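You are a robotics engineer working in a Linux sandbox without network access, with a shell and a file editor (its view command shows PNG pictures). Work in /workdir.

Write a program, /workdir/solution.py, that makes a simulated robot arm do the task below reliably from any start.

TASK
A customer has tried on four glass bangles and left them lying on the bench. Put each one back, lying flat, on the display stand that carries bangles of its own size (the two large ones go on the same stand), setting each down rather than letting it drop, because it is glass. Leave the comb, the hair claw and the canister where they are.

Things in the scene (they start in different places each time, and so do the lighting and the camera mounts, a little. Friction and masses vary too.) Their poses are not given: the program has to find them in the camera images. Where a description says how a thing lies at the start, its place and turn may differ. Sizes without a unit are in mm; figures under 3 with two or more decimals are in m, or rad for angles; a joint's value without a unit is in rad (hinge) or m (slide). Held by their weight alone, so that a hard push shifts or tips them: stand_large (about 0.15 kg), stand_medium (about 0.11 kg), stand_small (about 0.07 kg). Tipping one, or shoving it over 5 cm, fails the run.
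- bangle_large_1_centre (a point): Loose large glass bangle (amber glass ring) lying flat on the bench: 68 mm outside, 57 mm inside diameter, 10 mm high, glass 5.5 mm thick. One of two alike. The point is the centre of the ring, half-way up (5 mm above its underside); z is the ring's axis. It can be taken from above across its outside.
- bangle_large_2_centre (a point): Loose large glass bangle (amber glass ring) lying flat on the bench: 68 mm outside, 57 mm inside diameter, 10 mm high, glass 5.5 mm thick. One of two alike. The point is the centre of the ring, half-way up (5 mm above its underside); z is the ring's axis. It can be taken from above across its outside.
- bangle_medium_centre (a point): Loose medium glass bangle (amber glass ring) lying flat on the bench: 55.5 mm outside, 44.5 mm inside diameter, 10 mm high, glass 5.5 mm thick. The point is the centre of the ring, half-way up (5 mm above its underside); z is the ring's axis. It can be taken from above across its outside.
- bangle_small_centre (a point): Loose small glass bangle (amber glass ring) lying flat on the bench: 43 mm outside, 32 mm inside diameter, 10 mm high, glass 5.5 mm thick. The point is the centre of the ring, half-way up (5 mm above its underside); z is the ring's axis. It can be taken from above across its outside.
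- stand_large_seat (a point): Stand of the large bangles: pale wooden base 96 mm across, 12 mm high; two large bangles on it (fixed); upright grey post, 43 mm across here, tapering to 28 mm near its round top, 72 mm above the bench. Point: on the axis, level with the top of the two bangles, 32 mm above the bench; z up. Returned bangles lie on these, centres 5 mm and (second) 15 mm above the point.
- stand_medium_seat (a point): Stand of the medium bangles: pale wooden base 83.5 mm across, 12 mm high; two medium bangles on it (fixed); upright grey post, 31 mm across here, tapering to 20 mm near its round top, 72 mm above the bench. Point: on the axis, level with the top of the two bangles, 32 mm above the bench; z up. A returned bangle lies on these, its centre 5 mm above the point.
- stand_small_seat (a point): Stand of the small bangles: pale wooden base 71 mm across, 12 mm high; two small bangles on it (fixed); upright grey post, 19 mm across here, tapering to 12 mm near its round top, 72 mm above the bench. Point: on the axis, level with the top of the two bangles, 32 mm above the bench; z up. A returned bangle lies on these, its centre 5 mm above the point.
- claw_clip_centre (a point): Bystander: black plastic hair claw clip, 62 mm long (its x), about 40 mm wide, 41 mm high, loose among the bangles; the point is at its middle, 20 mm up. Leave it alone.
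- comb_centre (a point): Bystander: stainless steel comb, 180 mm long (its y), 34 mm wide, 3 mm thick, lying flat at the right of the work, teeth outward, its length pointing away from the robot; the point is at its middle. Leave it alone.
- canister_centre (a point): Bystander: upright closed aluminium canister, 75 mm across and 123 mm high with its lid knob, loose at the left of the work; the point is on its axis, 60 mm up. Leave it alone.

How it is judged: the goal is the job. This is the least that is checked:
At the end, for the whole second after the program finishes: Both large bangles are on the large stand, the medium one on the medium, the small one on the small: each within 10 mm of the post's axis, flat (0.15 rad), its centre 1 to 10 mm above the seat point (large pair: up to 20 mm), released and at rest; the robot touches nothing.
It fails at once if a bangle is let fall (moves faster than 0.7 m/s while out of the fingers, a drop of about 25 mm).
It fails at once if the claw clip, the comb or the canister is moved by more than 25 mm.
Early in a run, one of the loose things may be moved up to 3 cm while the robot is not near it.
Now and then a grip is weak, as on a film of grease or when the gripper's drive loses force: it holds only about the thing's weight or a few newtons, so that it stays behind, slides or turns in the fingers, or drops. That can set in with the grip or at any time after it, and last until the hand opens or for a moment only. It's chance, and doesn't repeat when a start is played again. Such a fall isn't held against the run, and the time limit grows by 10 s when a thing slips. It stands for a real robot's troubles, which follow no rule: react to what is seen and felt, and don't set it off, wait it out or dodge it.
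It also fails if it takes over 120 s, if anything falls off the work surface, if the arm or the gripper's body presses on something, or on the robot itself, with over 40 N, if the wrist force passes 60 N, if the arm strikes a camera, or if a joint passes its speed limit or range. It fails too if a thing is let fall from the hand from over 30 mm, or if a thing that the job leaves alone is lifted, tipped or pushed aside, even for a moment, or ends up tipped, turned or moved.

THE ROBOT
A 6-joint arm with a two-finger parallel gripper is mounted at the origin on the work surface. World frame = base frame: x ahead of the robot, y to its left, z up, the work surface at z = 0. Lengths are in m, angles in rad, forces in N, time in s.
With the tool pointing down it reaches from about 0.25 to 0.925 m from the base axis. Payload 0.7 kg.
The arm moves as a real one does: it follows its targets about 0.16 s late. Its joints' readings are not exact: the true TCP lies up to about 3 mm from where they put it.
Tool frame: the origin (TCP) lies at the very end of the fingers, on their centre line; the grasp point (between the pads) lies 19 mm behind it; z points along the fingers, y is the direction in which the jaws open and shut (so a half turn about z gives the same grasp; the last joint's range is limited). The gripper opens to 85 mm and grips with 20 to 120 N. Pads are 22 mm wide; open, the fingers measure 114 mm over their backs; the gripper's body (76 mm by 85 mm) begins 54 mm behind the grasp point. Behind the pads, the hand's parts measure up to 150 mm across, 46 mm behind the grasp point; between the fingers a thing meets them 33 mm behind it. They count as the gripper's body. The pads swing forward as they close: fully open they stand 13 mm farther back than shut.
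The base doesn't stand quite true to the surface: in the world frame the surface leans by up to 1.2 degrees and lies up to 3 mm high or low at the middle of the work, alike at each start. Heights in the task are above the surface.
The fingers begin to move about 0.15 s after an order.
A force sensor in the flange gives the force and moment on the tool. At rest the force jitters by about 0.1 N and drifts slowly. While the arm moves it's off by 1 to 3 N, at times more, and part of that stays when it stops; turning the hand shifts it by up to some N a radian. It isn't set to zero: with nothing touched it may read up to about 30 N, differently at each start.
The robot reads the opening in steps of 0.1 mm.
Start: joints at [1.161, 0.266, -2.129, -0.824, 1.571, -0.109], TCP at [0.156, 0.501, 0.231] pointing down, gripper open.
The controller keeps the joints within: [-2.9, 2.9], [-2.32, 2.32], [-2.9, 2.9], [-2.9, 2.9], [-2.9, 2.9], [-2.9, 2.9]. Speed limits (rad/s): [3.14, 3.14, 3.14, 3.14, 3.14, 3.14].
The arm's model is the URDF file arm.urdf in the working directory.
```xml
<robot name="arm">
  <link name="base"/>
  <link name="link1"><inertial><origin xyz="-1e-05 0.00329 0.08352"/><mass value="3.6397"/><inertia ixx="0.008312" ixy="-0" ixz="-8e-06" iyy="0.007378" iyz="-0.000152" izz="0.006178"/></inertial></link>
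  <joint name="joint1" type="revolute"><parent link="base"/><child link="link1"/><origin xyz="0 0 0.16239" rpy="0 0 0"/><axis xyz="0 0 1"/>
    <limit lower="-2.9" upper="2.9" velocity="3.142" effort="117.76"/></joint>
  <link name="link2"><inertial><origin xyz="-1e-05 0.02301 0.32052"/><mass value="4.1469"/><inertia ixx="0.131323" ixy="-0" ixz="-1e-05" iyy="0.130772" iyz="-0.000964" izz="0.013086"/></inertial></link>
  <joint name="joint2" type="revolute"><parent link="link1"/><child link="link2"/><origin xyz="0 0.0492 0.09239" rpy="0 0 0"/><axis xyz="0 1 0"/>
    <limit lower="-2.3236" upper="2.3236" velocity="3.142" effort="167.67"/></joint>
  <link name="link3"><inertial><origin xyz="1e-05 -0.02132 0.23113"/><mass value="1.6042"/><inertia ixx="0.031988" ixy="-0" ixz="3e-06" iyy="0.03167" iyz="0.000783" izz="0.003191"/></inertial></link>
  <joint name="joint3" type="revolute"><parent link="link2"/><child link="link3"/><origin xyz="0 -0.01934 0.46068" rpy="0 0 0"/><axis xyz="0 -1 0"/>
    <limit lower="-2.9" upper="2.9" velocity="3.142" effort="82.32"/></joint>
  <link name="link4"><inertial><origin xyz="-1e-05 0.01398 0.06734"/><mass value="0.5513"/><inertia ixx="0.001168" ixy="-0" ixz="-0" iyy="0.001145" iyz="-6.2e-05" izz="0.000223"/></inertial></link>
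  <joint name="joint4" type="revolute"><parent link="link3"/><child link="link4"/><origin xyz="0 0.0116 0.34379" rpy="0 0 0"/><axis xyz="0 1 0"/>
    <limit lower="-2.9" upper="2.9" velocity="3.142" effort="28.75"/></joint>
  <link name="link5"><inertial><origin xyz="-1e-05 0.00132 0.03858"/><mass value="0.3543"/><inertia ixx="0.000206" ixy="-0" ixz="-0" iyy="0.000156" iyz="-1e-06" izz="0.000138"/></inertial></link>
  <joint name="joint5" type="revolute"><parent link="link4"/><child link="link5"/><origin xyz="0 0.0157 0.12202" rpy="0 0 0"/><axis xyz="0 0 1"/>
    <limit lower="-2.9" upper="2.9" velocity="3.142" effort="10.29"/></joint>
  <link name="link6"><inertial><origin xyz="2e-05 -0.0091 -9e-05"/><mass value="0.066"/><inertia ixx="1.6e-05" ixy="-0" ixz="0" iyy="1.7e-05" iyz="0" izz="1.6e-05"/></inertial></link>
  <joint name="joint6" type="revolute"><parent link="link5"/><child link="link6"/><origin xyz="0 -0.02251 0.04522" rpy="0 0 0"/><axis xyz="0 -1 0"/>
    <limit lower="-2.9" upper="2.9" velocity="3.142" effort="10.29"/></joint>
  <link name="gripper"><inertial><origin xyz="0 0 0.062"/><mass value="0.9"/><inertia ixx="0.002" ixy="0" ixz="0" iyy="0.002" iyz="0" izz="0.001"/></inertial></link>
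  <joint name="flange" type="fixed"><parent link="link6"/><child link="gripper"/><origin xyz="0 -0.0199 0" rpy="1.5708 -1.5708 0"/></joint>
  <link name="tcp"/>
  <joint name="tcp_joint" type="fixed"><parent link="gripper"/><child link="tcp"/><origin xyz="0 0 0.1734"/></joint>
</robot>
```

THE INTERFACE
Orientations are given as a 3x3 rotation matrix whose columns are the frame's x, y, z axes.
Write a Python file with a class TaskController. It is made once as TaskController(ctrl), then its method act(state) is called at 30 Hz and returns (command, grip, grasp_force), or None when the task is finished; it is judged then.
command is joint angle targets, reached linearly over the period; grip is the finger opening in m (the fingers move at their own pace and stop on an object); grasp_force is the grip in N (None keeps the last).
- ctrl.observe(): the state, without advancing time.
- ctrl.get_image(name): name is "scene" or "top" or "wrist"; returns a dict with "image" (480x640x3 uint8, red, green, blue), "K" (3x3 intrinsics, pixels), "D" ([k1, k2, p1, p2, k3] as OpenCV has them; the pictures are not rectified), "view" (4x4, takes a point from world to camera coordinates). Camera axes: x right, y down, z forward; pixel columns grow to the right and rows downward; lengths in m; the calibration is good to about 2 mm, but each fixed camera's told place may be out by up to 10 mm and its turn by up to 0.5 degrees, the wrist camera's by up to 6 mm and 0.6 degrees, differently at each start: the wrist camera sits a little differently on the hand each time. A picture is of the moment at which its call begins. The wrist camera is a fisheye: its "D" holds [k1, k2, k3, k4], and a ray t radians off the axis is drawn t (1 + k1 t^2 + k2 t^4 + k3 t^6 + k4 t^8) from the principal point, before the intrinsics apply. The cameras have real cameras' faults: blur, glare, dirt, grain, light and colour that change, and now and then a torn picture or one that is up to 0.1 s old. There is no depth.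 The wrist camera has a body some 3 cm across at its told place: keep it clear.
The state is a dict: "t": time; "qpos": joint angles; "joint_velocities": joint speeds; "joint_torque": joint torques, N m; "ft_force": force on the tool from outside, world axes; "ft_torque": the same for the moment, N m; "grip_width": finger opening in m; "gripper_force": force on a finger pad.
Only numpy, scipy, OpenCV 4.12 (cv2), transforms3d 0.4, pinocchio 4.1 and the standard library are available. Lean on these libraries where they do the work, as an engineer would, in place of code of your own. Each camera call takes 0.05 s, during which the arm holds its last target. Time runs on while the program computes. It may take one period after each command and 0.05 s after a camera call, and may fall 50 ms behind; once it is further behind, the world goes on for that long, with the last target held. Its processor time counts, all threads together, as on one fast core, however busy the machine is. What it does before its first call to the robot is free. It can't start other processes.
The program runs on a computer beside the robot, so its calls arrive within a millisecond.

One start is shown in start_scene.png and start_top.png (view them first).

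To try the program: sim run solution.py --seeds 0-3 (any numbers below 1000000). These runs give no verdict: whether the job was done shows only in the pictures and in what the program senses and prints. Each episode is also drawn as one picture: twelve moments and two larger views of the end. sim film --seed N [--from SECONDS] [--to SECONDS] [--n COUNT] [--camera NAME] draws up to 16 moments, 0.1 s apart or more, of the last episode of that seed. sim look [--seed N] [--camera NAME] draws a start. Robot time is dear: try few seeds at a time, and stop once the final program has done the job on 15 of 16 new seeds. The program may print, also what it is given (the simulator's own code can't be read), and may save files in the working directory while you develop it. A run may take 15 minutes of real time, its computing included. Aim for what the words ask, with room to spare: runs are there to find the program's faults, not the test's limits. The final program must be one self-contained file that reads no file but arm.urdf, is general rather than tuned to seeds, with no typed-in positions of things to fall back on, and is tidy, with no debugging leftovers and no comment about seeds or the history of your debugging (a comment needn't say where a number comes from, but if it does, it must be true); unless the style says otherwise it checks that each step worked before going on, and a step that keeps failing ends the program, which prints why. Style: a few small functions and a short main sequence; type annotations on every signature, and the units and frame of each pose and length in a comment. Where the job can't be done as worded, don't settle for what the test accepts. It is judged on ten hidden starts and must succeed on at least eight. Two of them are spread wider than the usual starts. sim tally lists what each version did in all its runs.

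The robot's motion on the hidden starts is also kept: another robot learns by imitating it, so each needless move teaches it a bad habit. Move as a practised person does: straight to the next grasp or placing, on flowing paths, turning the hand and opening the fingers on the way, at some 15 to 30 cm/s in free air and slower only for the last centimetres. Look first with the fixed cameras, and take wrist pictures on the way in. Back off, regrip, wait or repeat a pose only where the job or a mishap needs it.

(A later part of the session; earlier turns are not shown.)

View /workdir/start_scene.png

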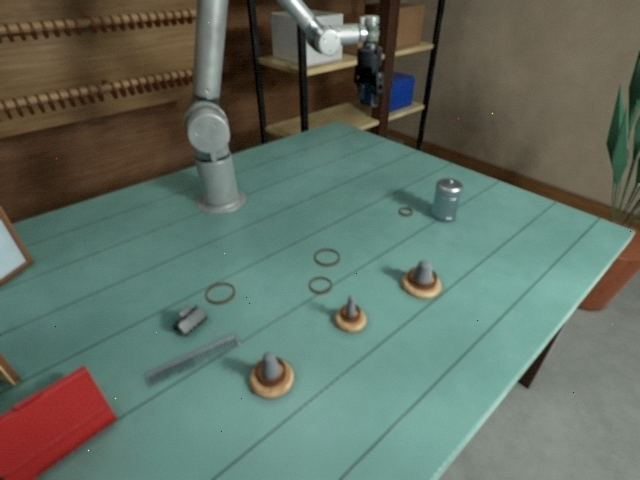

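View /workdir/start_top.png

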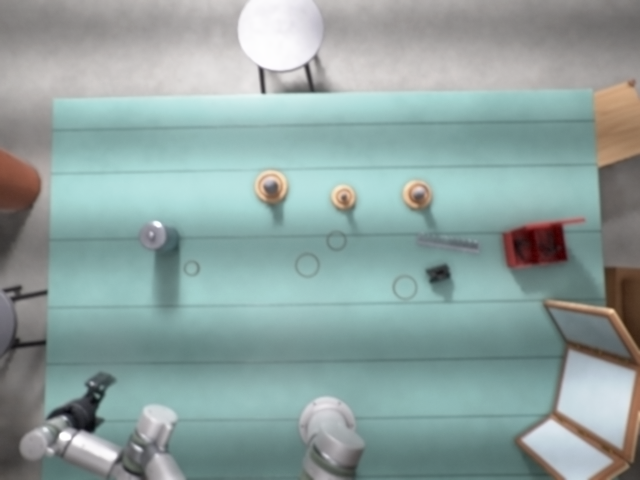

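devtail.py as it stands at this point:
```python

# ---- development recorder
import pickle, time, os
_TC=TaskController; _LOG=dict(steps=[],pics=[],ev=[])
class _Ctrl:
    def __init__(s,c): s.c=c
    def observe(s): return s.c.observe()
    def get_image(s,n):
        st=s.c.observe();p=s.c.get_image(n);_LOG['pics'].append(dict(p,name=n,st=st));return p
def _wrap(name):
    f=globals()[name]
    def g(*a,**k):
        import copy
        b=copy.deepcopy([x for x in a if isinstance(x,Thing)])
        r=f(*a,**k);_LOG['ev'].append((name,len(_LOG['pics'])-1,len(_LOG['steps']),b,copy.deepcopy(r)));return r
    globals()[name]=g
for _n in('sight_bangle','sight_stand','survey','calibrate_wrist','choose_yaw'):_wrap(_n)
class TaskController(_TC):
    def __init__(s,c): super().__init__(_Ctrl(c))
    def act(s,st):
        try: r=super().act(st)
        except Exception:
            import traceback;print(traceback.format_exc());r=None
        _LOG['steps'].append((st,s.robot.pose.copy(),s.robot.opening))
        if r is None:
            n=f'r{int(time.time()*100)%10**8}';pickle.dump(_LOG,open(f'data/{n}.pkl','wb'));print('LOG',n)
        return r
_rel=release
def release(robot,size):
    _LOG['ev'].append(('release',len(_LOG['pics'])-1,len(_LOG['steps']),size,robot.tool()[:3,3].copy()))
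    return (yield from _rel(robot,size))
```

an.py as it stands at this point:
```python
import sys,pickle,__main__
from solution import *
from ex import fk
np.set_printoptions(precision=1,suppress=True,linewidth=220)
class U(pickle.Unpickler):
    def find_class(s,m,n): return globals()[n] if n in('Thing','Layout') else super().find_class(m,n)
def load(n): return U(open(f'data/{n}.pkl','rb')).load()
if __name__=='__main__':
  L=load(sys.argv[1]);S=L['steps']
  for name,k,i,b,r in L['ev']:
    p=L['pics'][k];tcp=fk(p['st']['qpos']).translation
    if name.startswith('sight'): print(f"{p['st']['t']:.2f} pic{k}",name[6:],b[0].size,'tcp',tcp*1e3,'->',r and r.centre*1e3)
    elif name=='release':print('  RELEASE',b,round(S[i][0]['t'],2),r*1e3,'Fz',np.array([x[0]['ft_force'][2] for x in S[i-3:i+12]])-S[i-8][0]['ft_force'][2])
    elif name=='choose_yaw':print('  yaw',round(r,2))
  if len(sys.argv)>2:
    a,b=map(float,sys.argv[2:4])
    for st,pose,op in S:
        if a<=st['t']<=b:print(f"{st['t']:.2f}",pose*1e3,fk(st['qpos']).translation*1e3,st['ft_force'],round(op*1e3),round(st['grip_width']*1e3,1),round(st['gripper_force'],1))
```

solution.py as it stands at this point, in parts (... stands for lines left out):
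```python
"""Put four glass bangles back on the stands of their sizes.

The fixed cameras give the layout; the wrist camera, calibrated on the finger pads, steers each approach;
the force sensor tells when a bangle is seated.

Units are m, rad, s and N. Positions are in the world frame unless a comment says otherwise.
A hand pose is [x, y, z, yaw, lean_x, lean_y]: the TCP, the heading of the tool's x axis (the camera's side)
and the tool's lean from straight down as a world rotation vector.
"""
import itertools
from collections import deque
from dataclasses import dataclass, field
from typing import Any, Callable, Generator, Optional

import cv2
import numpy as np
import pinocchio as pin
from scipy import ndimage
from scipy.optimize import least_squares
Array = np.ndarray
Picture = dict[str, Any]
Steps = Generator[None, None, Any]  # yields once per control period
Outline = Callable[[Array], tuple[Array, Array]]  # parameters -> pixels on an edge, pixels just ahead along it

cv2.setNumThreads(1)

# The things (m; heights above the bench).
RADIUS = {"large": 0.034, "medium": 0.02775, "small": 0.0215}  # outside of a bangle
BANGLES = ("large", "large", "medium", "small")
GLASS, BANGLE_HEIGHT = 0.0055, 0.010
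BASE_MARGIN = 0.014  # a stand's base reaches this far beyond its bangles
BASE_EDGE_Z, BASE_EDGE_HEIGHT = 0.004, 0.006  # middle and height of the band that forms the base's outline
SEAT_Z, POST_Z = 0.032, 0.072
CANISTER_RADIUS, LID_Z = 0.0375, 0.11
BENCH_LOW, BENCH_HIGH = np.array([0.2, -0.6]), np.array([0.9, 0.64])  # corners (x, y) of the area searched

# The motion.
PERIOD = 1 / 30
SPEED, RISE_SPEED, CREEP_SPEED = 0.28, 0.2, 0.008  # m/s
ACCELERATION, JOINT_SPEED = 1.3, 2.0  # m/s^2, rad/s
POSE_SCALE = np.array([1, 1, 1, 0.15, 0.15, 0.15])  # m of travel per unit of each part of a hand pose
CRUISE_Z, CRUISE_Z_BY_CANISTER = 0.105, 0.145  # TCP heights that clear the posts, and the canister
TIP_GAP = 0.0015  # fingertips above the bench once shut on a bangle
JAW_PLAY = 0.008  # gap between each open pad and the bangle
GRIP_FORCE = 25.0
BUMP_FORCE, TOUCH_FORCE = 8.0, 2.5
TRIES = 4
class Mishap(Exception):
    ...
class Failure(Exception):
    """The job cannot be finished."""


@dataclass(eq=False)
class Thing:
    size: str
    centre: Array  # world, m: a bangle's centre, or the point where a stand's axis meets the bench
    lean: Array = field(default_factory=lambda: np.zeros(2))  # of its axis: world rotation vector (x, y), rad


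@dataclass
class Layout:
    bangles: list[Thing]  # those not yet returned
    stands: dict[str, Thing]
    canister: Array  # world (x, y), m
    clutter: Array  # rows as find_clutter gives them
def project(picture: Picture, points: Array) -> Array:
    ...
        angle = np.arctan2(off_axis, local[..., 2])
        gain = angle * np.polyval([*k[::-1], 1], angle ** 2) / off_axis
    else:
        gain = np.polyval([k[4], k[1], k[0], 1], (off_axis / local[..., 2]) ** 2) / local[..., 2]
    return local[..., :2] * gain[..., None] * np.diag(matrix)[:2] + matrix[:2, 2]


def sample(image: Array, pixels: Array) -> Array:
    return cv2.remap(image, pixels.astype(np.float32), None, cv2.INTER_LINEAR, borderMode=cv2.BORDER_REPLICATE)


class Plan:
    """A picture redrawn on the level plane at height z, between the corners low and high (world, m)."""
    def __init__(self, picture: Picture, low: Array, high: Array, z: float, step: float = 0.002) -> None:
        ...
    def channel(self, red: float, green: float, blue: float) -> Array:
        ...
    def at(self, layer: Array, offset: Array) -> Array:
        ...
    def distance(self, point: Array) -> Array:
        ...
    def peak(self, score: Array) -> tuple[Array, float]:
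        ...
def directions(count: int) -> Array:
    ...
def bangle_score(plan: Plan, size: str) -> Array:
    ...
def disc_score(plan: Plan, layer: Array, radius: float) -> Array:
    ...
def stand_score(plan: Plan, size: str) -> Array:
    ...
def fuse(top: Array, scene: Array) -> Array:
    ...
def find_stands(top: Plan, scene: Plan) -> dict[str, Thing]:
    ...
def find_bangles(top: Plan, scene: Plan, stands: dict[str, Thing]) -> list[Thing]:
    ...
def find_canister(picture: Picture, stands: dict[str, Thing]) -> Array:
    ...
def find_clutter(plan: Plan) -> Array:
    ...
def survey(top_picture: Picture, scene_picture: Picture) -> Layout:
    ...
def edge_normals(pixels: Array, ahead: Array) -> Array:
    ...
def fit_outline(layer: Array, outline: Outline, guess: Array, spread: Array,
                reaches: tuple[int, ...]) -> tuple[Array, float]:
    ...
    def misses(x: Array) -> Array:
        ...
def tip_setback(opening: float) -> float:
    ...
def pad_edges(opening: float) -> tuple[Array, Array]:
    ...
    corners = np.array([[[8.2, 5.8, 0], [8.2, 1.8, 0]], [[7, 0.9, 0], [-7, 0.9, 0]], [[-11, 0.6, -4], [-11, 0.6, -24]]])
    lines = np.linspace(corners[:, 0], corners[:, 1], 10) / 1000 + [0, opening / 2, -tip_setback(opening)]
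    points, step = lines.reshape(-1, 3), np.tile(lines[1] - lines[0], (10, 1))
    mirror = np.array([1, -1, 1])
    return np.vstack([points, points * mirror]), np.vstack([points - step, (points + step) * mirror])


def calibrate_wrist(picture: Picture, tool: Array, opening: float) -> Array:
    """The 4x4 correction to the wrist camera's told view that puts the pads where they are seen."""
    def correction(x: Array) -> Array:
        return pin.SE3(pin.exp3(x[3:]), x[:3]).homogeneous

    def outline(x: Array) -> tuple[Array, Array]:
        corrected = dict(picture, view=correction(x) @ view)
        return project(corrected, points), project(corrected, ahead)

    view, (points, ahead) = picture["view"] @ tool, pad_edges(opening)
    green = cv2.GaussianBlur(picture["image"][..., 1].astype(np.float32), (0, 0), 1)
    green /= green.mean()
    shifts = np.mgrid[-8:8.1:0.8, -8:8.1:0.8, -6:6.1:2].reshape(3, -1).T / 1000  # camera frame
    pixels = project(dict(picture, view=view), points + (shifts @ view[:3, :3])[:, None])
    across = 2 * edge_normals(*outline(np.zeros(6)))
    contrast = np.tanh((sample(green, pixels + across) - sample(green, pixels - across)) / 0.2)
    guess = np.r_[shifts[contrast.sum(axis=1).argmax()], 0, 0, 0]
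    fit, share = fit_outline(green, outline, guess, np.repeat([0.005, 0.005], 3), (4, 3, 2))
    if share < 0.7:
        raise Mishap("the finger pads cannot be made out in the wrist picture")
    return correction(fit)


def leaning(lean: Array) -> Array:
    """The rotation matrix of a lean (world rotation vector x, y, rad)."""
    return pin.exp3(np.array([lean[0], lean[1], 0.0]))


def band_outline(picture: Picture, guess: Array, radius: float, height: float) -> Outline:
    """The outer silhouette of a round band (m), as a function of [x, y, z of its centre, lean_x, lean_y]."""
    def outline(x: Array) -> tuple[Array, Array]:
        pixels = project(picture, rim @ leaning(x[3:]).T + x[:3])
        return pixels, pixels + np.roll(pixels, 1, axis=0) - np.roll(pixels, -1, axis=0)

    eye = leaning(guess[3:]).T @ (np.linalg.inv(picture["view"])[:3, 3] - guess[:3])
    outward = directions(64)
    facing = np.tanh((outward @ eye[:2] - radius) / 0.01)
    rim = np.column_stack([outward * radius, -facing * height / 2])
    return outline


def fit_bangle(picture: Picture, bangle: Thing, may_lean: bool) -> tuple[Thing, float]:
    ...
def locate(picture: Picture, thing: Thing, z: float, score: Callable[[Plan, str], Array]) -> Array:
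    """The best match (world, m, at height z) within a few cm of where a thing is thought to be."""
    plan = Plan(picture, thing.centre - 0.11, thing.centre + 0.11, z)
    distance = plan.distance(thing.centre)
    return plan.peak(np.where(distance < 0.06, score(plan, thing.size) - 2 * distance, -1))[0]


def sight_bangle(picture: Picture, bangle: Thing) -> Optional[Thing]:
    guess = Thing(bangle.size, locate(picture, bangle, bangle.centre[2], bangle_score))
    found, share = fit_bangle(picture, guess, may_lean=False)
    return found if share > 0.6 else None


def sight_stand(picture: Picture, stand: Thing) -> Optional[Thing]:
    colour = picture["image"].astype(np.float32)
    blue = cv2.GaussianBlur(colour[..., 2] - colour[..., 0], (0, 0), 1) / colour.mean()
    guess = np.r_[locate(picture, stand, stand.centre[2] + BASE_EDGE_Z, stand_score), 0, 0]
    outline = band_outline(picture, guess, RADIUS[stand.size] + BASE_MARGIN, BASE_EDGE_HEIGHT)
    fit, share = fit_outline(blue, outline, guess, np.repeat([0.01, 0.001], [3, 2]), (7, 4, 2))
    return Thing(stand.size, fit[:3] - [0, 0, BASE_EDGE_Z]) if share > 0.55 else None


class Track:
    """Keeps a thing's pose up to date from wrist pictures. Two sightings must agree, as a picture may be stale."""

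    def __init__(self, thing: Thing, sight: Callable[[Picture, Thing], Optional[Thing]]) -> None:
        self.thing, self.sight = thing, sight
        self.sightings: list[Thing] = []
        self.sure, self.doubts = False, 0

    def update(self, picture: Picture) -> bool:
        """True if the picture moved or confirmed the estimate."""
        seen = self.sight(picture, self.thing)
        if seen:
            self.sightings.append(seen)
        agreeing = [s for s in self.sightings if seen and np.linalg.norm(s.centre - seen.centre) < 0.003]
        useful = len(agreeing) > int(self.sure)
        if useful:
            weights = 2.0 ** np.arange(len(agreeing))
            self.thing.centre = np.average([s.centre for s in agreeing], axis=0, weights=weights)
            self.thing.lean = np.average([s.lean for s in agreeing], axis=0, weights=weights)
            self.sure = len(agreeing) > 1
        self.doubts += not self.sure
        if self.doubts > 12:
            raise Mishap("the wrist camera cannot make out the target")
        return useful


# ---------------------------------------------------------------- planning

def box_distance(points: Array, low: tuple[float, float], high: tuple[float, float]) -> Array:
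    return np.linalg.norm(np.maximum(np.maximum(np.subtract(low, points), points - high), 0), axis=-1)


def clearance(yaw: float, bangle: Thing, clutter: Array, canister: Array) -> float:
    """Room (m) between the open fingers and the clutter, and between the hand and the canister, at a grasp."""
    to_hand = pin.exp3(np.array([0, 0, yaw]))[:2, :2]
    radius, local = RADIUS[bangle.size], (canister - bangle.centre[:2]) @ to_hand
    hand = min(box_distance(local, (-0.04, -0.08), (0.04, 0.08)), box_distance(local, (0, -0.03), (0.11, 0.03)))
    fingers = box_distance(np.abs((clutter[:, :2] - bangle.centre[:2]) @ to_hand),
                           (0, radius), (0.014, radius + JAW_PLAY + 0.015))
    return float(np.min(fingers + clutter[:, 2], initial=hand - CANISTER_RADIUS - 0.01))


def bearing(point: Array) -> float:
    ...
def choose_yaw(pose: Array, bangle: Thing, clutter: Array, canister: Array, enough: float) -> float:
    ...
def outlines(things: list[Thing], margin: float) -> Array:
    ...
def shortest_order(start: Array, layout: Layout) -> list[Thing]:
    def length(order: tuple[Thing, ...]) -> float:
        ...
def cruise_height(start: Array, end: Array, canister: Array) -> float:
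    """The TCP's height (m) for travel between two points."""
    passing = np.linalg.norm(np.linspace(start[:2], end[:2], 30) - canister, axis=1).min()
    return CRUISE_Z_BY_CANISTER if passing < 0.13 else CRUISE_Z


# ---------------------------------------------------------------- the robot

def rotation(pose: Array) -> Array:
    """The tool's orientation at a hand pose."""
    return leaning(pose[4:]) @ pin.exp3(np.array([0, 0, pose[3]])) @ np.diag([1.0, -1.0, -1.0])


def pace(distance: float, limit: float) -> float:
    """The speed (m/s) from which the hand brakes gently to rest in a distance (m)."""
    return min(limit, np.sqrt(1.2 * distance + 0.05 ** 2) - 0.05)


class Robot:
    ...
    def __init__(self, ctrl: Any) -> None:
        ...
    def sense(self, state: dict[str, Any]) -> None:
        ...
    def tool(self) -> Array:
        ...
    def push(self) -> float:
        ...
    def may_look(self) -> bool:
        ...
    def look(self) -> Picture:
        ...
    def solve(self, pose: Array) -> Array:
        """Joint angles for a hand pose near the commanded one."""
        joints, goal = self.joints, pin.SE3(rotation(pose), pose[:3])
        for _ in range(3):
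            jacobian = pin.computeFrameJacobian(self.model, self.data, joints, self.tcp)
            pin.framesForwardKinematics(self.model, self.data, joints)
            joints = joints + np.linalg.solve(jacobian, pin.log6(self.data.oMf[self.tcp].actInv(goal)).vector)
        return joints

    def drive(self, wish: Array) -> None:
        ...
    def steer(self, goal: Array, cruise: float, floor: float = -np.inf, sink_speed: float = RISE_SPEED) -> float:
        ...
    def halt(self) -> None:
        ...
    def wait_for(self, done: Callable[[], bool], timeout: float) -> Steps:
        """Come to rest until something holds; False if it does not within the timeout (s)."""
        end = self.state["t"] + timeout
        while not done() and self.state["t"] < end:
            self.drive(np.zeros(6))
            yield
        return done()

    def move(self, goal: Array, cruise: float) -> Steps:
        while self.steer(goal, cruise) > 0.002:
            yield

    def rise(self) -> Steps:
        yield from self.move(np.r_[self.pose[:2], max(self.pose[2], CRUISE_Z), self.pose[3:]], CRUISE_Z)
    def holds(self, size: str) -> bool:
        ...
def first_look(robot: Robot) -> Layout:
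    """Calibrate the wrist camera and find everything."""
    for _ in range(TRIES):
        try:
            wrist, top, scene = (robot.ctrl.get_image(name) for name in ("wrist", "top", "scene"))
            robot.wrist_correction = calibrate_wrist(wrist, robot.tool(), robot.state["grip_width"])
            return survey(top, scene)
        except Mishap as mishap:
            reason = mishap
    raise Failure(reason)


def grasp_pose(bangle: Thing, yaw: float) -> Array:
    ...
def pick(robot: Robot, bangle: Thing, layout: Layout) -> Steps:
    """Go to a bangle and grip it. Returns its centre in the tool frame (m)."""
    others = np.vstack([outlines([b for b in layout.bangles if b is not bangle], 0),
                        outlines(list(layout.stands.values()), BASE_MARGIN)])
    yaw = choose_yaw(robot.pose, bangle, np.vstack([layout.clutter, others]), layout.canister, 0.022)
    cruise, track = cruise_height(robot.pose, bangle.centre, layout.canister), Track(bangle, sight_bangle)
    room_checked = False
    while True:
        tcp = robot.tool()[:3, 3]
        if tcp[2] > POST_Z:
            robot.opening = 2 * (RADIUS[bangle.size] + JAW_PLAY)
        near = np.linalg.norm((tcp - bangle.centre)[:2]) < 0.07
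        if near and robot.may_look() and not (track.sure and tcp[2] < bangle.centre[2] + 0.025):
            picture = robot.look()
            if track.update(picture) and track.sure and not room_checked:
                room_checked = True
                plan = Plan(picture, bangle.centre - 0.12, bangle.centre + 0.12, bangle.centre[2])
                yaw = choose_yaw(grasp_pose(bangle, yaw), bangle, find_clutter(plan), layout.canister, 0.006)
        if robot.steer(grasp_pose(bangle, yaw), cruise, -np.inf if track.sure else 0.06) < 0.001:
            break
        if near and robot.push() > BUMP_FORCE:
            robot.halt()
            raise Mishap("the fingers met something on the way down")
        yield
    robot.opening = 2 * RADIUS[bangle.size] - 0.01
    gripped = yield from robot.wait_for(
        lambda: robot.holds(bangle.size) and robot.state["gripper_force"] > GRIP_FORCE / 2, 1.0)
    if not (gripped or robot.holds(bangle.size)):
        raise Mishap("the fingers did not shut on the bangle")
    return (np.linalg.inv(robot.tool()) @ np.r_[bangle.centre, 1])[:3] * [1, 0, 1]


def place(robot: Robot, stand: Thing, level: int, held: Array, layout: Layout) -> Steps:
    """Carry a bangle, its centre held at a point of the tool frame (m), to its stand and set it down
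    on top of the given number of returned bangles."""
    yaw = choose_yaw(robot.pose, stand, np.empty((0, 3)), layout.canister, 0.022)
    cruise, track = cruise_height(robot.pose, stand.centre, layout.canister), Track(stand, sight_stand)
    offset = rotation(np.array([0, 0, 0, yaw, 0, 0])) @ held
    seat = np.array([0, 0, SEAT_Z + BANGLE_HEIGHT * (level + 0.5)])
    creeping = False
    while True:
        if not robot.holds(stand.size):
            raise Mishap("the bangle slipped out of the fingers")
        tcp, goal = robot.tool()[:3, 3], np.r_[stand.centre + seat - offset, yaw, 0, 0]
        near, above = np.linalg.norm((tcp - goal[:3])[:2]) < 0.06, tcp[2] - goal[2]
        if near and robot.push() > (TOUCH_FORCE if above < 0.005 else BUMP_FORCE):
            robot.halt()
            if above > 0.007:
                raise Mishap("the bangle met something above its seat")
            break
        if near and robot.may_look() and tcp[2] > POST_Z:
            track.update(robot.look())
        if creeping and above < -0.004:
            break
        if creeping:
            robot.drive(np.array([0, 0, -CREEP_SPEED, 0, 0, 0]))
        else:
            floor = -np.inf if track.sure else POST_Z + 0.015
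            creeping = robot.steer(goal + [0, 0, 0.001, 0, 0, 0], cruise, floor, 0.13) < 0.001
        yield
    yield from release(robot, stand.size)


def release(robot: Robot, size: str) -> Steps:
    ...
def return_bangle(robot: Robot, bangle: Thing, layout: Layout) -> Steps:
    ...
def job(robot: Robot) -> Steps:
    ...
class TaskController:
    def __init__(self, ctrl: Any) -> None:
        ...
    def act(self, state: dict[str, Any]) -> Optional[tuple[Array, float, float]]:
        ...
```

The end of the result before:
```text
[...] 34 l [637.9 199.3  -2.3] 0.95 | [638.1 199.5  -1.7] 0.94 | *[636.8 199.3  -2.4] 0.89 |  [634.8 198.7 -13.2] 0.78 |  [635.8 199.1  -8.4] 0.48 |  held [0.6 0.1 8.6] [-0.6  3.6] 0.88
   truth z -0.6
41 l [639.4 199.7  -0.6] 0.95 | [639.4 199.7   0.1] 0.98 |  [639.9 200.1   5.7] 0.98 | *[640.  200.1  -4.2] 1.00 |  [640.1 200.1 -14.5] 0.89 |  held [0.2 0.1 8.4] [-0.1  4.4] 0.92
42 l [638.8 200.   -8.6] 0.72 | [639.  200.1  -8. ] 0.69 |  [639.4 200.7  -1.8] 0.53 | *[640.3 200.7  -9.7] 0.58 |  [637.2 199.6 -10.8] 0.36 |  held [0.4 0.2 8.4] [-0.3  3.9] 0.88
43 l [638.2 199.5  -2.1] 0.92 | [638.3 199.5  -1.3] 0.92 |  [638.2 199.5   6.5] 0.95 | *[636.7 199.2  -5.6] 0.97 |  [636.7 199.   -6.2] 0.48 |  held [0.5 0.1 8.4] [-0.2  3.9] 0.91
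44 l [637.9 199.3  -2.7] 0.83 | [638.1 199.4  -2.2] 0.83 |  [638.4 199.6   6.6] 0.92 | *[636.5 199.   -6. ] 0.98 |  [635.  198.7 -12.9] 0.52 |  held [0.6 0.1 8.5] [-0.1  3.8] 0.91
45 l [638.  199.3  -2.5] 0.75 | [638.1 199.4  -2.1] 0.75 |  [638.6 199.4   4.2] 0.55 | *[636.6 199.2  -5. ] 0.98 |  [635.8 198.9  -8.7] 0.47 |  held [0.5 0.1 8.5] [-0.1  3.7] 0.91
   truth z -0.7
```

```bash
cd /workdir; cat > t3.py <<'E'
from an import *
def teal(p): return cv2.GaussianBlur(np.log(p["image"].astype(np.float32) + 8) @ np.float32([-1, 1, 1]), (0, 0), 1)
def band(picture,guess,radius,a,b,h=0):
    def outline(x):
        pixels = project(picture, rim @ leaning(x[3:]).T + x[:3])
        return pixels, pixels + np.roll(pixels, 1, axis=0) - np.roll(pixels, -1, axis=0)
    eye = leaning(guess[3:]).T @ (np.linalg.inv(picture["view"])[:3, 3] - guess[:3])
    o=directions(64);t=np.arctan2(b*(o@eye[:2]-radius),a*eye[2])
    rim=np.column_stack([o*(radius-a+a*np.cos(t))[:,None],-b*np.sin(t)-h/2*np.tanh(t*10)])
    return outline
data=[];held=[];stands=[]
for n in sys.argv[1:]:
  L=load(n);C=[e[4] for e in L['ev'] if e[0]=='calibrate_wrist'][-1];grp=[];sg=[];cnt={k:0 for k in RADIUS}
  for name,k,i,b,r in L['ev']:
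    p=L['pics'][k];p=dict(p,view=C@p['view'])
    if name=='sight_bangle' and r:grp.append((p,r))
    if name=='release':
        cnt[b]+=1;data.append(grp);grp=[];stands.append((sg,r[2]+tip_setback(2*RADIUS[b])+.003-.027-.01*cnt[b]));sg=[]
    if name=='sight_stand' and r:
        sg.append((p,r))
        T=fk(p['st']['qpos']).homogeneous@np.diag([1,-1,-1,1.]);held.append((dict(p,view=p['view']@T),r.size))
for dR,a,b in((0,.00275,.005),(0,.002,.005),(-.0002,.00275,.005),(0,.002,.0035),(0,.001,.003),(0,.004,.005),(.0002,.00275,.005),(-.0002,.002,.005),(-.0004,.0015,.005)):
    R=[]
    for p,sz in held[::2]:
        g=np.r_[0,0,.0035+tip_setback(2*RADIUS[sz]),0,0];f,s=fit_outline(teal(p),band(p,g,RADIUS[sz]+dR,a,b),g,np.repeat([.01,.2],[3,2]),(7,4,2));R.append(np.r_[(f-g)[:3]*1e3,f[3:]*57,s*100])
    Z=[]
    for grp in data:
        z=[]
        for p,r in(grp[1],grp[-1]):
            g=np.r_[r.centre,0,0];f,s=fit_outline(teal(p),band(p,g,RADIUS[r.size]+dR,a,b),g,np.repeat([.01,.001],[3,2]),(4,2));z.append(f[2]*1e3)
        Z.append([z[0]-z[1],z[1]-r.centre[2]*1e3,s*100])
    print(dR,a,b,'held',np.median(R,0),'far-near, shift, share',np.median(Z,0))
for dR,a,b in((0,.001,.003),(0,.003,.004),(0,.006,.006),(-.0003,.003,.004)):
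    Z=[]
    for sg,tz in stands:
        z=[]
        for p,r in sg:
            col=p['image'].astype(np.float32);lay=cv2.GaussianBlur(col@np.float32([-1,.5,.5]),(0,0),1)/col.mean();g=np.r_[r.centre+[0,0,.004],0,0]
            f,s=fit_outline(lay,band(p,g,RADIUS[r.size]+.014+dR,a,b),g,np.repeat([.01,.001],[3,2]),(7,4,2));z.append([(f[2]-tz)*1e3,s*100,*((f[:2]-g[:2])*1e3)])
        Z.append(np.median(z,0))
    print(dR,a,b,np.array(Z)[:,0],np.mean(Z,0))
E
python3 t3.py r22659693 r22660252 r22658254
```

```text
0 0.00275 0.005 held [ 1.1  0.1 -1.5 -0.3  2.1 89.1] far-near, shift, share [ -0.8  -0.3 100. ]
0 0.002 0.005 held [ 0.8  0.1 -2.  -0.3  1.4 89.1] far-near, shift, share [ -1.   -1.3 100. ]
-0.0002 0.00275 0.005 held [ 1.6  0.1 -0.6 -0.3  2.3 89.1] far-near, shift, share [ -0.5   0.8 100. ]
0 0.002 0.0035 held [ 1.1  0.1 -1.3 -0.3  3.7 87.5] far-near, shift, share [-0.5  0.7 97.7]
0 0.001 0.003 held [ 1.   0.1 -1.5 -0.4  3.4 89.1] far-near, shift, share [ -0.8   0.2 100. ]
0 0.004 0.005 held [ 1.1  0.1 -1.3 -0.4  3.4 87.5] far-near, shift, share [-0.7  0.5 99.2]
0.0002 0.00275 0.005 held [ 0.5  0.1 -2.6 -0.3  2.2 88.3] far-near, shift, share [ -1.3  -1.5 100. ]
-0.0002 0.002 0.005 held [ 1.4  0.1 -1.  -0.4  1.4 89.1] far-near, shift, share [ -0.7   0.  100. ]
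-0.0004 0.0015 0.005 held [ 1.8  0.1 -0.5 -0.3  0.7 89.1] far-near, shift, share [ -0.4   0.4 100. ]
0 0.001 0.003 [ 8.2 10.3  7.7  8.4  4.4  4.4  4.5  4.6  4.8  4.3  5.3  4.9] [ 6.  91.7  0.6 -0.1]
0 0.003 0.004 [ 8.6 10.6  8.2  8.8  4.8  5.   5.1  4.7  5.2  4.7  5.7  5.2] [ 6.4 91.7  0.7 -0.1]
0 0.006 0.006 [ 8.6 10.5  7.9  8.4  4.5  4.8  4.7  4.8  5.1  4.6  5.5  4.9] [ 6.2 91.6  0.7 -0.1]
-0.0003 0.003 0.004 [10.2 12.7  9.7 10.1  6.4  6.4  6.9  6.2  7.2  6.5  7.3  6.7] [ 8.  91.3  1.2 -0.2]
```

```bash
cd /workdir; python3 - <<'E'
s=open('solution.py').read()
def rep(a,b):
    global s
    assert s.count(a)==1,a
    s=s.replace(a,b)
def span(a,b,new):
    global s
    i=s.index(a);j=s.index(b,i) if b else len(s);s=s[:i]+new+s[j:]
rep("""GLASS, BANGLE_HEIGHT = 0.0055, 0.010
BASE_MARGIN = 0.014  # a stand's base reaches this far beyond its bangles
BASE_EDGE_Z, BASE_EDGE_HEIGHT = 0.004, 0.006  # middle and height of the band that forms the base's outline
""","""BANGLE_HEIGHT, BASE_HEIGHT = 0.010, 0.012
BASE_MARGIN = 0.014  # a stand's base reaches this far beyond its bangles
GLASS_ROUNDING, BASE_ROUNDING = (0.00275, 0.005), (0.003, 0.004)  # half axes of the rims' sections: across, up
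""")
rep("""    lean: Array = field(default_factory=lambda: np.zeros(2))  # of its axis: world rotation vector (x, y), rad
""","""    lean: Array = field(default_factory=lambda: np.zeros(2))  # of its axis: world rotation vector (x, y), rad
    fallen: bool = False  # so it may lean on something
""")
rep('''and the tool's lean from straight down as a world rotation vector.
''','''and the tool's lean from straight down as a world rotation vector.
The hand frame is the tool frame turned over: origin at the TCP, x to the camera's side, z up the fingers.
''')
span("def band_outline","class Track",'''def rim_outline(picture: Picture, guess: Array, radius: float, rounding: tuple[float, float]) -> Outline:
    """The silhouette of a rounded rim (m), as a function of [x, y, z of its centre, lean_x, lean_y] near a guess."""
    def outline(x: Array) -> tuple[Array, Array]:
        pixels = project(picture, rim @ leaning(x[3:]).T + x[:3])
        return pixels, pixels + np.roll(pixels, 1, axis=0) - np.roll(pixels, -1, axis=0)

    eye = leaning(guess[3:]).T @ (camera_place(picture) - guess[:3])
    outward, (across, up) = directions(64), rounding
    grazing = np.arctan2(up * (outward @ eye[:2] - radius), across * eye[2])
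    rim = np.column_stack([outward * (radius - across * (1 - np.cos(grazing)))[:, None], -up * np.sin(grazing)])
    return outline


def glass_layer(picture: Picture) -> Array:
    """A layer in which amber glass is darker than both bench and wood."""
    return cv2.GaussianBlur(np.log(picture["image"].astype(np.float32) + 8) @ np.float32([-1, 1, 1]), (0, 0), 1)


def fit_bangle(picture: Picture, guesses: list[Thing]) -> Optional[Thing]:
    """Refine guesses at a bangle's pose, right to a few mm, and return the best; a good first one ends the search."""
    layer, fits = glass_layer(picture), []
    for bangle in guesses:
        guess, spread = np.r_[bangle.centre, bangle.lean], np.repeat([0.01, 0.2 if bangle.fallen else 0.001], [3, 2])
        outline = rim_outline(picture, guess, RADIUS[bangle.size], GLASS_ROUNDING)
        fit, share = fit_outline(layer, outline, guess, spread, (9, 4, 2))
        fits.append((share, replace(bangle, centre=fit[:3], lean=fit[3:])))
        if fits[0][0] > 0.8:
            break
    share, best = max(fits, key=lambda pair: pair[0])
    return best if share > 0.6 else None


def surroundings(picture: Picture, centre: Array, height: float = 0.0) -> Plan:
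    """The plan round a point (world, m), at a height above it."""
    return Plan(picture, centre - 0.12, centre + 0.12, centre[2] + height)


def best_near(plan: Plan, score: Array, centre: Array) -> Array:
    """The best match (world, m) within a few cm of where a thing is thought to be."""
    distance = plan.distance(centre)
    return plan.peak(np.where(distance < 0.06, score - 2 * distance, -1))[0]


def sight_bangle(picture: Picture, bangle: Thing) -> Optional[Thing]:
    plan = surroundings(picture, bangle.centre)
    guess = replace(bangle, centre=best_near(plan, bangle_score(plan, bangle.size), bangle.centre))
    leans = [angle * u for angle in (0.2, 0.5) for u in directions(8) if bangle.fallen]
    return fit_bangle(picture, [guess] + [replace(guess, lean=lean) for lean in leans])


def sight_held(picture: Picture, held: Thing) -> Optional[Thing]:
    """The bangle in the fingers, if it has plainly slid or turned there. Picture and poses are in the hand frame."""
    seen = fit_bangle(picture, [replace(held, lean=held.lean + [0, turn], fallen=True)
                                for turn in (0, 0.25, -0.25, 0.5, -0.5)])
    if seen and (np.linalg.norm(seen.lean - held.lean) > 0.17 or np.linalg.norm(seen.centre - held.centre) > 0.004):
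        return seen
    return None


def sight_stand(picture: Picture, stand: Thing) -> Optional[Thing]:
    base, stack = (surroundings(picture, stand.centre, z) for z in (BASE_HEIGHT / 2, SEAT_Z - BANGLE_HEIGHT))
    score = stand_score(base, stand.size) + 0.5 * bangle_score(stack, stand.size)
    guess = np.r_[best_near(base, score, stand.centre), 0, 0]
    colour = picture["image"].astype(np.float32)
    layer = cv2.GaussianBlur(colour @ np.float32([-1, 0.5, 0.5]), (0, 0), 1) / colour.mean()
    outline = rim_outline(picture, guess, RADIUS[stand.size] + BASE_MARGIN, BASE_ROUNDING)
    fit, share = fit_outline(layer, outline, guess, np.repeat([0.01, 0.001], [3, 2]), (9, 4, 2))
    return Thing(stand.size, fit[:3] - [0, 0, BASE_HEIGHT / 2]) if share > 0.55 else None


def seat(stand: Thing, level: int) -> Array:
    """Where a bangle's centre lies (world, m) on top of a number of returned ones."""
    return stand.centre + [0, 0, SEAT_Z + BANGLE_HEIGHT * (level + 0.5)]


def seated_share(picture: Picture, stand: Thing, level: int) -> float:
    """How much is seen of the far rim of a bangle on its seat: the rim that stands out above the stack."""
    guess = np.r_[seat(stand, level), 0, 0]
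    whole = rim_outline(picture, guess, RADIUS[stand.size], GLASS_ROUNDING)
    far = directions(64) @ (camera_place(picture) - stand.centre)[:2] < 0
    return fit_outline(glass_layer(picture), lambda x: tuple(part[far] for part in whole(x)), guess,
                       np.full(5, 0.0005), (4, 2))[1]


''')
rep("def sample(",'''def camera_place(picture: Picture) -> Array:
    return np.linalg.inv(picture["view"])[:3, 3]


def sample(''')
rep("import dataclass, field","import dataclass, field, replace")
span("class Track","# ------",'''class Track:
    """Keeps a thing's pose up to date from wrist pictures. Two sightings must agree, as a picture may be stale."""

    def __init__(self, thing: Thing, sight: Callable[[Picture, Thing], Optional[Thing]]) -> None:
        self.thing, self.sight = thing, sight
        self.sightings: list[Thing] = []
        self.sure, self.pictures = False, 0

    def update(self, picture: Picture) -> bool:
        """True if the picture bears out an earlier one."""
        self.pictures += 1
        seen = self.sight(picture, self.thing)
        if seen is None:
            return False
        self.sightings.append(seen)
        agreeing = [s for s in self.sightings
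                    if np.linalg.norm(s.centre - seen.centre) < 0.003 and np.linalg.norm(s.lean - seen.lean) < 0.1]
        if len(agreeing) > 1 or not self.sure:
            weights = 2.0 ** np.arange(len(agreeing))
            self.thing.centre = np.average([s.centre for s in agreeing], axis=0, weights=weights)
            self.thing.lean = np.average([s.lean for s in agreeing], axis=0, weights=weights)
            self.sure = len(agreeing) > 1
        return len(agreeing) > 1

    def floor(self, hover: float) -> float:
        """The lowest the TCP may go (m): the hover height, until the thing is made out."""
        if not self.sure and self.pictures > 12:
            raise Mishap("the wrist camera cannot make out the target")
        return -np.inf if self.sure else hover


''')
rep('''    return float(np.min(fingers + clutter[:, 2], initial=hand - CANISTER_RADIUS - 0.01))
''','''    off_level = abs(bangle.lean @ to_hand[:, 0])  # a leaning bangle is taken across its level diameter
    return float(np.min(fingers + clutter[:, 2], initial=min(hand - CANISTER_RADIUS - 0.01, 0.025 - 0.25 * off_level)))
''')
span("def rotation(","def pace",'''def rotation(pose: Array) -> Array:
    """The hand frame's orientation in the world at a hand pose."""
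    return leaning(pose[4:]) @ pin.exp3(np.array([0, 0, pose[3]]))


''')
rep("pin.SE3(rotation(pose), pose[:3])","pin.SE3(rotation(pose) @ TURN_OVER[:3, :3], pose[:3])")
rep("TRIES = 4\n","TRIES = 4\nTURN_OVER = np.diag([1.0, -1.0, -1.0, 1.0])  # between the tool frame and the hand frame\n")
span("    def move(self",None,'''    def move(self, goal: Array, cruise: float = CRUISE_Z) -> Steps:
        """Go to a hand pose and let the arm catch up with its command."""
        while self.steer(goal, cruise) > 0.002:
            yield
        yield from self.wait_for(lambda: np.linalg.norm(self.tool()[:3, 3] - self.pose[:3]) < 0.004, 0.5)

    def rise(self, height: float = CRUISE_Z) -> Steps:
        yield from self.wait_for(lambda: not self.velocity.any(), 0.5)
        yield from self.move(np.r_[self.pose[:2], max(self.pose[2], height), self.pose[3:]])

    def release(self, size: str) -> Steps:
        self.opening = 2 * (RADIUS[size] + JAW_PLAY)
        if not (yield from self.wait_for(lambda: self.state["grip_width"] > self.opening - JAW_PLAY, 1.5)):
            raise Failure("the fingers do not open")

    def holds(self, size: str) -> bool:
        return self.opening < 2 * RADIUS[size] and abs(self.state["grip_width"] - 2 * RADIUS[size]) < 0.004


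# ---------------------------------------------------------------- the job

def first_look(robot: Robot) -> Layout:
    """Calibrate the wrist camera and find everything."""
    for _ in range(TRIES):
        try:
            wrist, top, scene = (robot.ctrl.get_image(name) for name in ("wrist", "top", "scene"))
            robot.wrist_correction = calibrate_wrist(wrist, robot.tool(), robot.state["grip_width"])
            return survey(top, scene)
        except Mishap as mishap:
            reason = mishap
    raise Failure(reason)


def grasp_pose(bangle: Thing, yaw: float) -> Array:
    """The hand pose at which the shut fingertips end just above the bangle's underside."""
    depth = BANGLE_HEIGHT / 2 - TIP_GAP + tip_setback(2 * RADIUS[bangle.size])
    return np.r_[bangle.centre - leaning(bangle.lean)[:, 2] * depth, yaw, bangle.lean]


def seating_pose(centre: Array, held: Thing, yaw: float) -> Array:
    """The hand pose that brings a held bangle (hand frame) level to a centre (world, m)."""
    pose = np.r_[centre, yaw, -pin.exp3(np.array([0, 0, yaw]))[:2, :2] @ held.lean]
    pose[:3] -= rotation(pose) @ held.centre
    return pose


def reach(robot: Robot, bangle: Thing, layout: Layout) -> Steps:
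    """Bring the open fingers down round a bangle, looking at it and at the room beside it on the way."""
    others = np.vstack([outlines([b for b in layout.bangles if b is not bangle], 0),
                        outlines(list(layout.stands.values()), BASE_MARGIN)])
    yaw = choose_yaw(robot.pose, bangle, np.vstack([layout.clutter, others]), layout.canister, 0.022)
    cruise, track = cruise_height(robot.pose, bangle.centre, layout.canister), Track(bangle, sight_bangle)
    while robot.steer(grasp_pose(bangle, yaw), cruise, track.floor(POST_Z + 0.01)) > 0.001:
        yield
        tcp, was_sure = robot.tool()[:3, 3], track.sure
        if tcp[2] > POST_Z:
            robot.opening = 2 * (RADIUS[bangle.size] + JAW_PLAY)
        if np.linalg.norm((tcp - bangle.centre)[:2]) > 0.055:
            continue
        if robot.push() > BUMP_FORCE:
            robot.halt()
            raise Mishap("the fingers met something on the way down")
        if robot.may_look() and (tcp[2] > bangle.centre[2] + 0.03 or not track.sure):
            picture = robot.look()
            if track.update(picture) and not was_sure:
                clutter = find_clutter(surroundings(picture, bangle.centre))
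                yaw = choose_yaw(grasp_pose(bangle, yaw), bangle, clutter, layout.canister, 0.006)


def grip(robot: Robot, bangle: Thing) -> Steps:
    """Shut the fingers on a bangle. Returns it in the hand frame."""
    robot.opening = 2 * RADIUS[bangle.size] - 0.012
    yield from robot.wait_for(lambda: robot.holds(bangle.size) and robot.state["gripper_force"] > GRIP_FORCE / 2, 0.8)
    if not robot.holds(bangle.size):
        raise Mishap("the fingers did not shut on the bangle")
    return Thing(bangle.size, (np.linalg.inv(robot.tool() @ TURN_OVER) @ np.r_[bangle.centre, 1])[:3] * [1, 0, 1])


def set_down(robot: Robot, held: Thing, level: int, layout: Layout) -> Steps:
    """Carry the held bangle to its stand and lower it over the post until it is felt to lie on its seat."""
    stand = layout.stands[held.size]
    yaw = choose_yaw(robot.pose, stand, np.empty((0, 3)), layout.canister, 0.022)
    cruise, creeping = cruise_height(robot.pose, stand.centre, layout.canister), False
    track, grip_track = Track(stand, sight_stand), Track(replace(held), sight_held)
    while robot.holds(held.size):
        held = grip_track.thing if grip_track.sure else held
        tcp, goal = robot.tool()[:3, 3], seating_pose(seat(stand, level), held, yaw)
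        near, above = np.linalg.norm((tcp - goal[:3])[:2]) < 0.06, tcp[2] - goal[2]
        if near and robot.push() > (TOUCH_FORCE if above < 0.005 else BUMP_FORCE):
            robot.halt()
            if above > 0.013:
                raise Mishap("the bangle met something above its seat")
            return
        if creeping and above < -0.008:
            yield from robot.release(held.size)
            raise Mishap("the seat was not felt")
        if near and robot.may_look() and tcp[2] > POST_Z:
            picture = robot.look()
            track.update(picture)
            grip_track.update(dict(picture, view=picture["view"] @ robot.tool() @ TURN_OVER))
        if creeping:
            robot.drive(np.array([0, 0, -CREEP_SPEED, 0, 0, 0]))
        else:
            creeping = robot.steer(goal + [0, 0, 0.002, 0, 0, 0], cruise, track.floor(CRUISE_Z), 0.14) < 0.001
        yield
    raise Mishap("the bangle slipped out of the fingers")


def spot_loose(picture: Picture, bangle: Thing, hand: Array, layout: Layout) -> tuple[Array, float]:
    """The likeliest place (world, m) of a lost bangle in a picture, and its score. Near the hand is likelier."""
    plan, eye = Plan(picture, BENCH_LOW, BENCH_HIGH, BANGLE_HEIGHT / 2), camera_place(picture)
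    score = bangle_score(plan, bangle.size) - 0.3 * plan.distance(hand)
    for stand in layout.stands.values():
        score[plan.distance(eye + (stand.centre - eye) * eye[2] / (eye[2] - 0.022)) < 0.03] = -1
    for other in layout.bangles:
        if other is not bangle and other.size == bangle.size:
            score[plan.distance(other.centre) < 0.045] = -1
    return plan.peak(score)


def search(robot: Robot, bangle: Thing, level: int, layout: Layout) -> Steps:
    """Look for a bangle that is not where it should be, from higher and farther back each time it is not seen.
    True if it has landed on its own seat; otherwise its pose is updated."""
    lost_at, stand = robot.tool()[:3, 3], layout.stands[bangle.size]
    over_stand = np.linalg.norm((lost_at - stand.centre)[:2]) < 0.05
    yield from robot.release(bangle.size)
    yield from robot.rise(CRUISE_Z if over_stand else 0.06)
    for lift, back in ((0, 0), (0.12, 0), (0.12, 0.18)):
        spot = robot.pose[:2] * max(1 - back / np.linalg.norm(robot.pose[:2]), 0.6)
        yield from robot.move(np.r_[spot, robot.pose[2] + lift, robot.pose[3:]])
        wrist = robot.look()
        centre, score = spot_loose(wrist, bangle, lost_at, layout)
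        if score < 0.5 and over_stand and seated_share(wrist, stand, level) > 0.6:
            return True
        for name in ("scene", "top"):
            if score < 0.5:
                centre, score = max((centre, score), spot_loose(robot.ctrl.get_image(name), bangle, lost_at, layout),
                                    key=lambda pair: pair[1])
        if score > (0.3 if lift else 0.5):
            bangle.centre, bangle.lean, bangle.fallen = centre, np.zeros(2), True
            return False
    raise Failure(f"the {bangle.size} bangle is lost from sight")


def return_bangle(robot: Robot, bangle: Thing, layout: Layout) -> Steps:
    level = BANGLES.count(bangle.size) - sum(b.size == bangle.size for b in layout.bangles)
    for _ in range(TRIES):
        try:
            if not robot.holds(bangle.size):
                yield from reach(robot, bangle, layout)
                held = yield from grip(robot, bangle)
            yield from set_down(robot, held, level, layout)
            yield from robot.release(bangle.size)
            return
        except Mishap as mishap:
            print(f"{robot.state['t']:.1f} s, {bangle.size} bangle: {mishap}")
        if robot.holds(bangle.size):
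            yield from robot.rise()
        elif (yield from search(robot, bangle, level, layout)):
            return
    raise Failure(f"the {bangle.size} bangle is not back after {TRIES} tries")


def job(robot: Robot) -> Steps:
    layout = first_look(robot)
    for bangle in shortest_order(robot.pose, layout):
        yield from return_bangle(robot, bangle, layout)
        layout.bangles.remove(bangle)
    yield from robot.rise()
    print(f"{robot.state['t']:.1f} s: all bangles are back")


class TaskController:
    def __init__(self, ctrl: Any) -> None:
        self.robot = Robot(ctrl)
        self.steps = job(self.robot)

    def act(self, state: dict[str, Any]) -> Optional[tuple[Array, float, float]]:
        self.robot.sense(state)
        try:
            next(self.steps)
        except StopIteration:
            return None
        except Failure as failure:
            print(f"Stopped: {failure}")
            return None
        return self.robot.joints, self.robot.opening, GRIP_FORCE
''')
open('solution.py','w').write(s)
d=open('devtail.py').read()
d=d[:d.index('_rel=release')]+'''_sd=set_down;_PEND=[]
def set_down(robot,held,level,layout):
    yield from _sd(robot,held,level,layout)
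    import copy
    _LOG['ev'].append(('release',len(_LOG['pics'])-1,len(_LOG['steps']),held.size,robot.tool()[:3,3].copy()))
    _PEND.append((copy.deepcopy(layout.stands[held.size]),level))
_sense=Robot.sense
def _s2(self,st):
    _sense(self,st)
    if _PEND and self.tool()[2,3]>.07:
        a,b=_PEND.pop();p=self.look();_LOG['ev'].append(('after',len(_LOG['pics'])-1,len(_LOG['steps']),[a],b))
Robot.sense=_s2
'''
d=d.replace("'sight_stand',","'sight_stand','sight_held','spot_loose','seated_share',")
open('devtail.py','w').write(d)
s=open('an.py').read()
s=s.replace("r and r.centre*1e3)","r and r.centre*1e3,r.lean*57 if r and r.fallen else '') if r or name!='sight_held' else 0\n    elif name in('spot_loose','seated_share'):print(name,k,p['name'],r)")
open('an.py','w').write(s)
E
cat > t4.py <<'E'
from an import *
for n in sys.argv[1:]:
  L=load(n);C=[e[4] for e in L['ev'] if e[0]=='calibrate_wrist'][-1]
  for name,k,i,b,r in L['ev']:
    p=L['pics'][k];p=dict(p,view=C@p['view'])
    if name=='sight_stand':
        r2=sight_stand(p,b[0])
        if not(r and r2):print(n,k,r and r.centre*1e3,r2 and r2.centre*1e3)
        h=sight_held(dict(p,view=p['view']@fk(p['st']['qpos']).homogeneous@TURN_OVER),Thing(b[0].size,np.array([0,0,.0035+tip_setback(2*RADIUS[b[0].size])])))
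        if h:print('held',n,k,h.centre*1e3,h.lean*57)
    if name=='sight_bangle':
        b[0].fallen=False;r2=sight_bangle(p,b[0])
        if not(r and r2):print(n,k,'bangle',r and r.centre*1e3,r2 and r2.centre*1e3)
E
python3 t4.py r22659693 r22660252 r22658254
```

```text
r22659693 9 None [ 690.4 -172.1    3.3]
r22659693 10 None [ 690.3 -171.8    2.1]
r22659693 22 None [707.6  -0.5   1.7]
r22659693 37 None [620.7 231.2   0.5]
held r22660252 34 [ 3.1 -0.5  8.6] [-5.7  5. ]
held r22660252 35 [ 3.4 -0.6  8.6] [-5.3  2.8]
```

```bash
cd /workdir; sed -i 's/np.linalg.norm(seen.centre - held.centre) > 0.004/np.linalg.norm(seen.centre - held.centre) > 0.006/' solution.py; cat solution.py devtail.py > dev.py; sim run dev.py --seeds 3-10 | tee run.txt | grep -v drawn
```

```text
seed 3: ran (32.96 s, 0.33 s of it while the program computed)
  peaks (forces smoothed over 0.04 s; joint_speed as a share of its limit): {'wrist_N': 6.68, 'joint_speed': 0.53}
  printed:
    25.3 s, large bangle: the bangle slipped out of the fingers
    31.7 s: all bangles are back
    LOG r22718407
seed 4: ran (33.47 s, 0.55 s of it while the program computed)
  peaks (forces smoothed over 0.04 s; joint_speed as a share of its limit): {'wrist_N': 6.78, 'joint_speed': 0.28}
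  printed:
    23.0 s, large bangle: the bangle slipped out of the fingers
    25.4 s, large bangle: the bangle slipped out of the fingers
    32.1 s: all bangles are back
    LOG r22723982
seed 5: ran (31.64 s, 0.72 s of it while the program computed)
  peaks (forces smoothed over 0.04 s; joint_speed as a share of its limit): {'wrist_N': 7.51, 'joint_speed': 0.22}
  printed:
    23.6 s, large bangle: the bangle slipped out of the fingers
    30.3 s: all bangles are back
    LOG r22720989
seed 6: ran (26.88 s, 0.35 s of it while the program computed)
  peaks (forces smoothed over 0.04 s; joint_speed as a share of its limit): {'wrist_N': 8.31, 'joint_speed': 0.29}
  printed:
    25.6 s: all bangles are back
    LOG r22709358
seed 7: ran (28.17 s, 0.29 s of it while the program computed)
  peaks (forces smoothed over 0.04 s; joint_speed as a share of its limit): {'wrist_N': 6.34, 'joint_speed': 0.32}
  printed:
    26.9 s: all bangles are back
    LOG r22728002
seed 8: ran (27.09 s, 0.26 s of it while the program computed)
  peaks (forces smoothed over 0.04 s; joint_speed as a share of its limit): {'wrist_N': 8.17, 'joint_speed': 0.45}
  printed:
    25.8 s: all bangles are back
    LOG r22735466
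seed 9: ran (27.21 s, 0.51 s of it while the program computed)
  peaks (forces smoothed over 0.04 s; joint_speed as a share of its limit): {'wrist_N': 7.57, 'joint_speed': 0.42}
  printed:
    25.9 s: all bangles are back
    LOG r22736890
seed 10: ran (28.19 s, 0.26 s of it while the program computed)
  peaks (forces smoothed over 0.04 s; joint_speed as a share of its limit): {'wrist_N': 7.81, 'joint_speed': 0.25}
  printed:
    23.8 s, large bangle: the bangle slipped out of the fingers
    Stopped: the large bangle is lost from sight
    LOG r22741834
8 run
```

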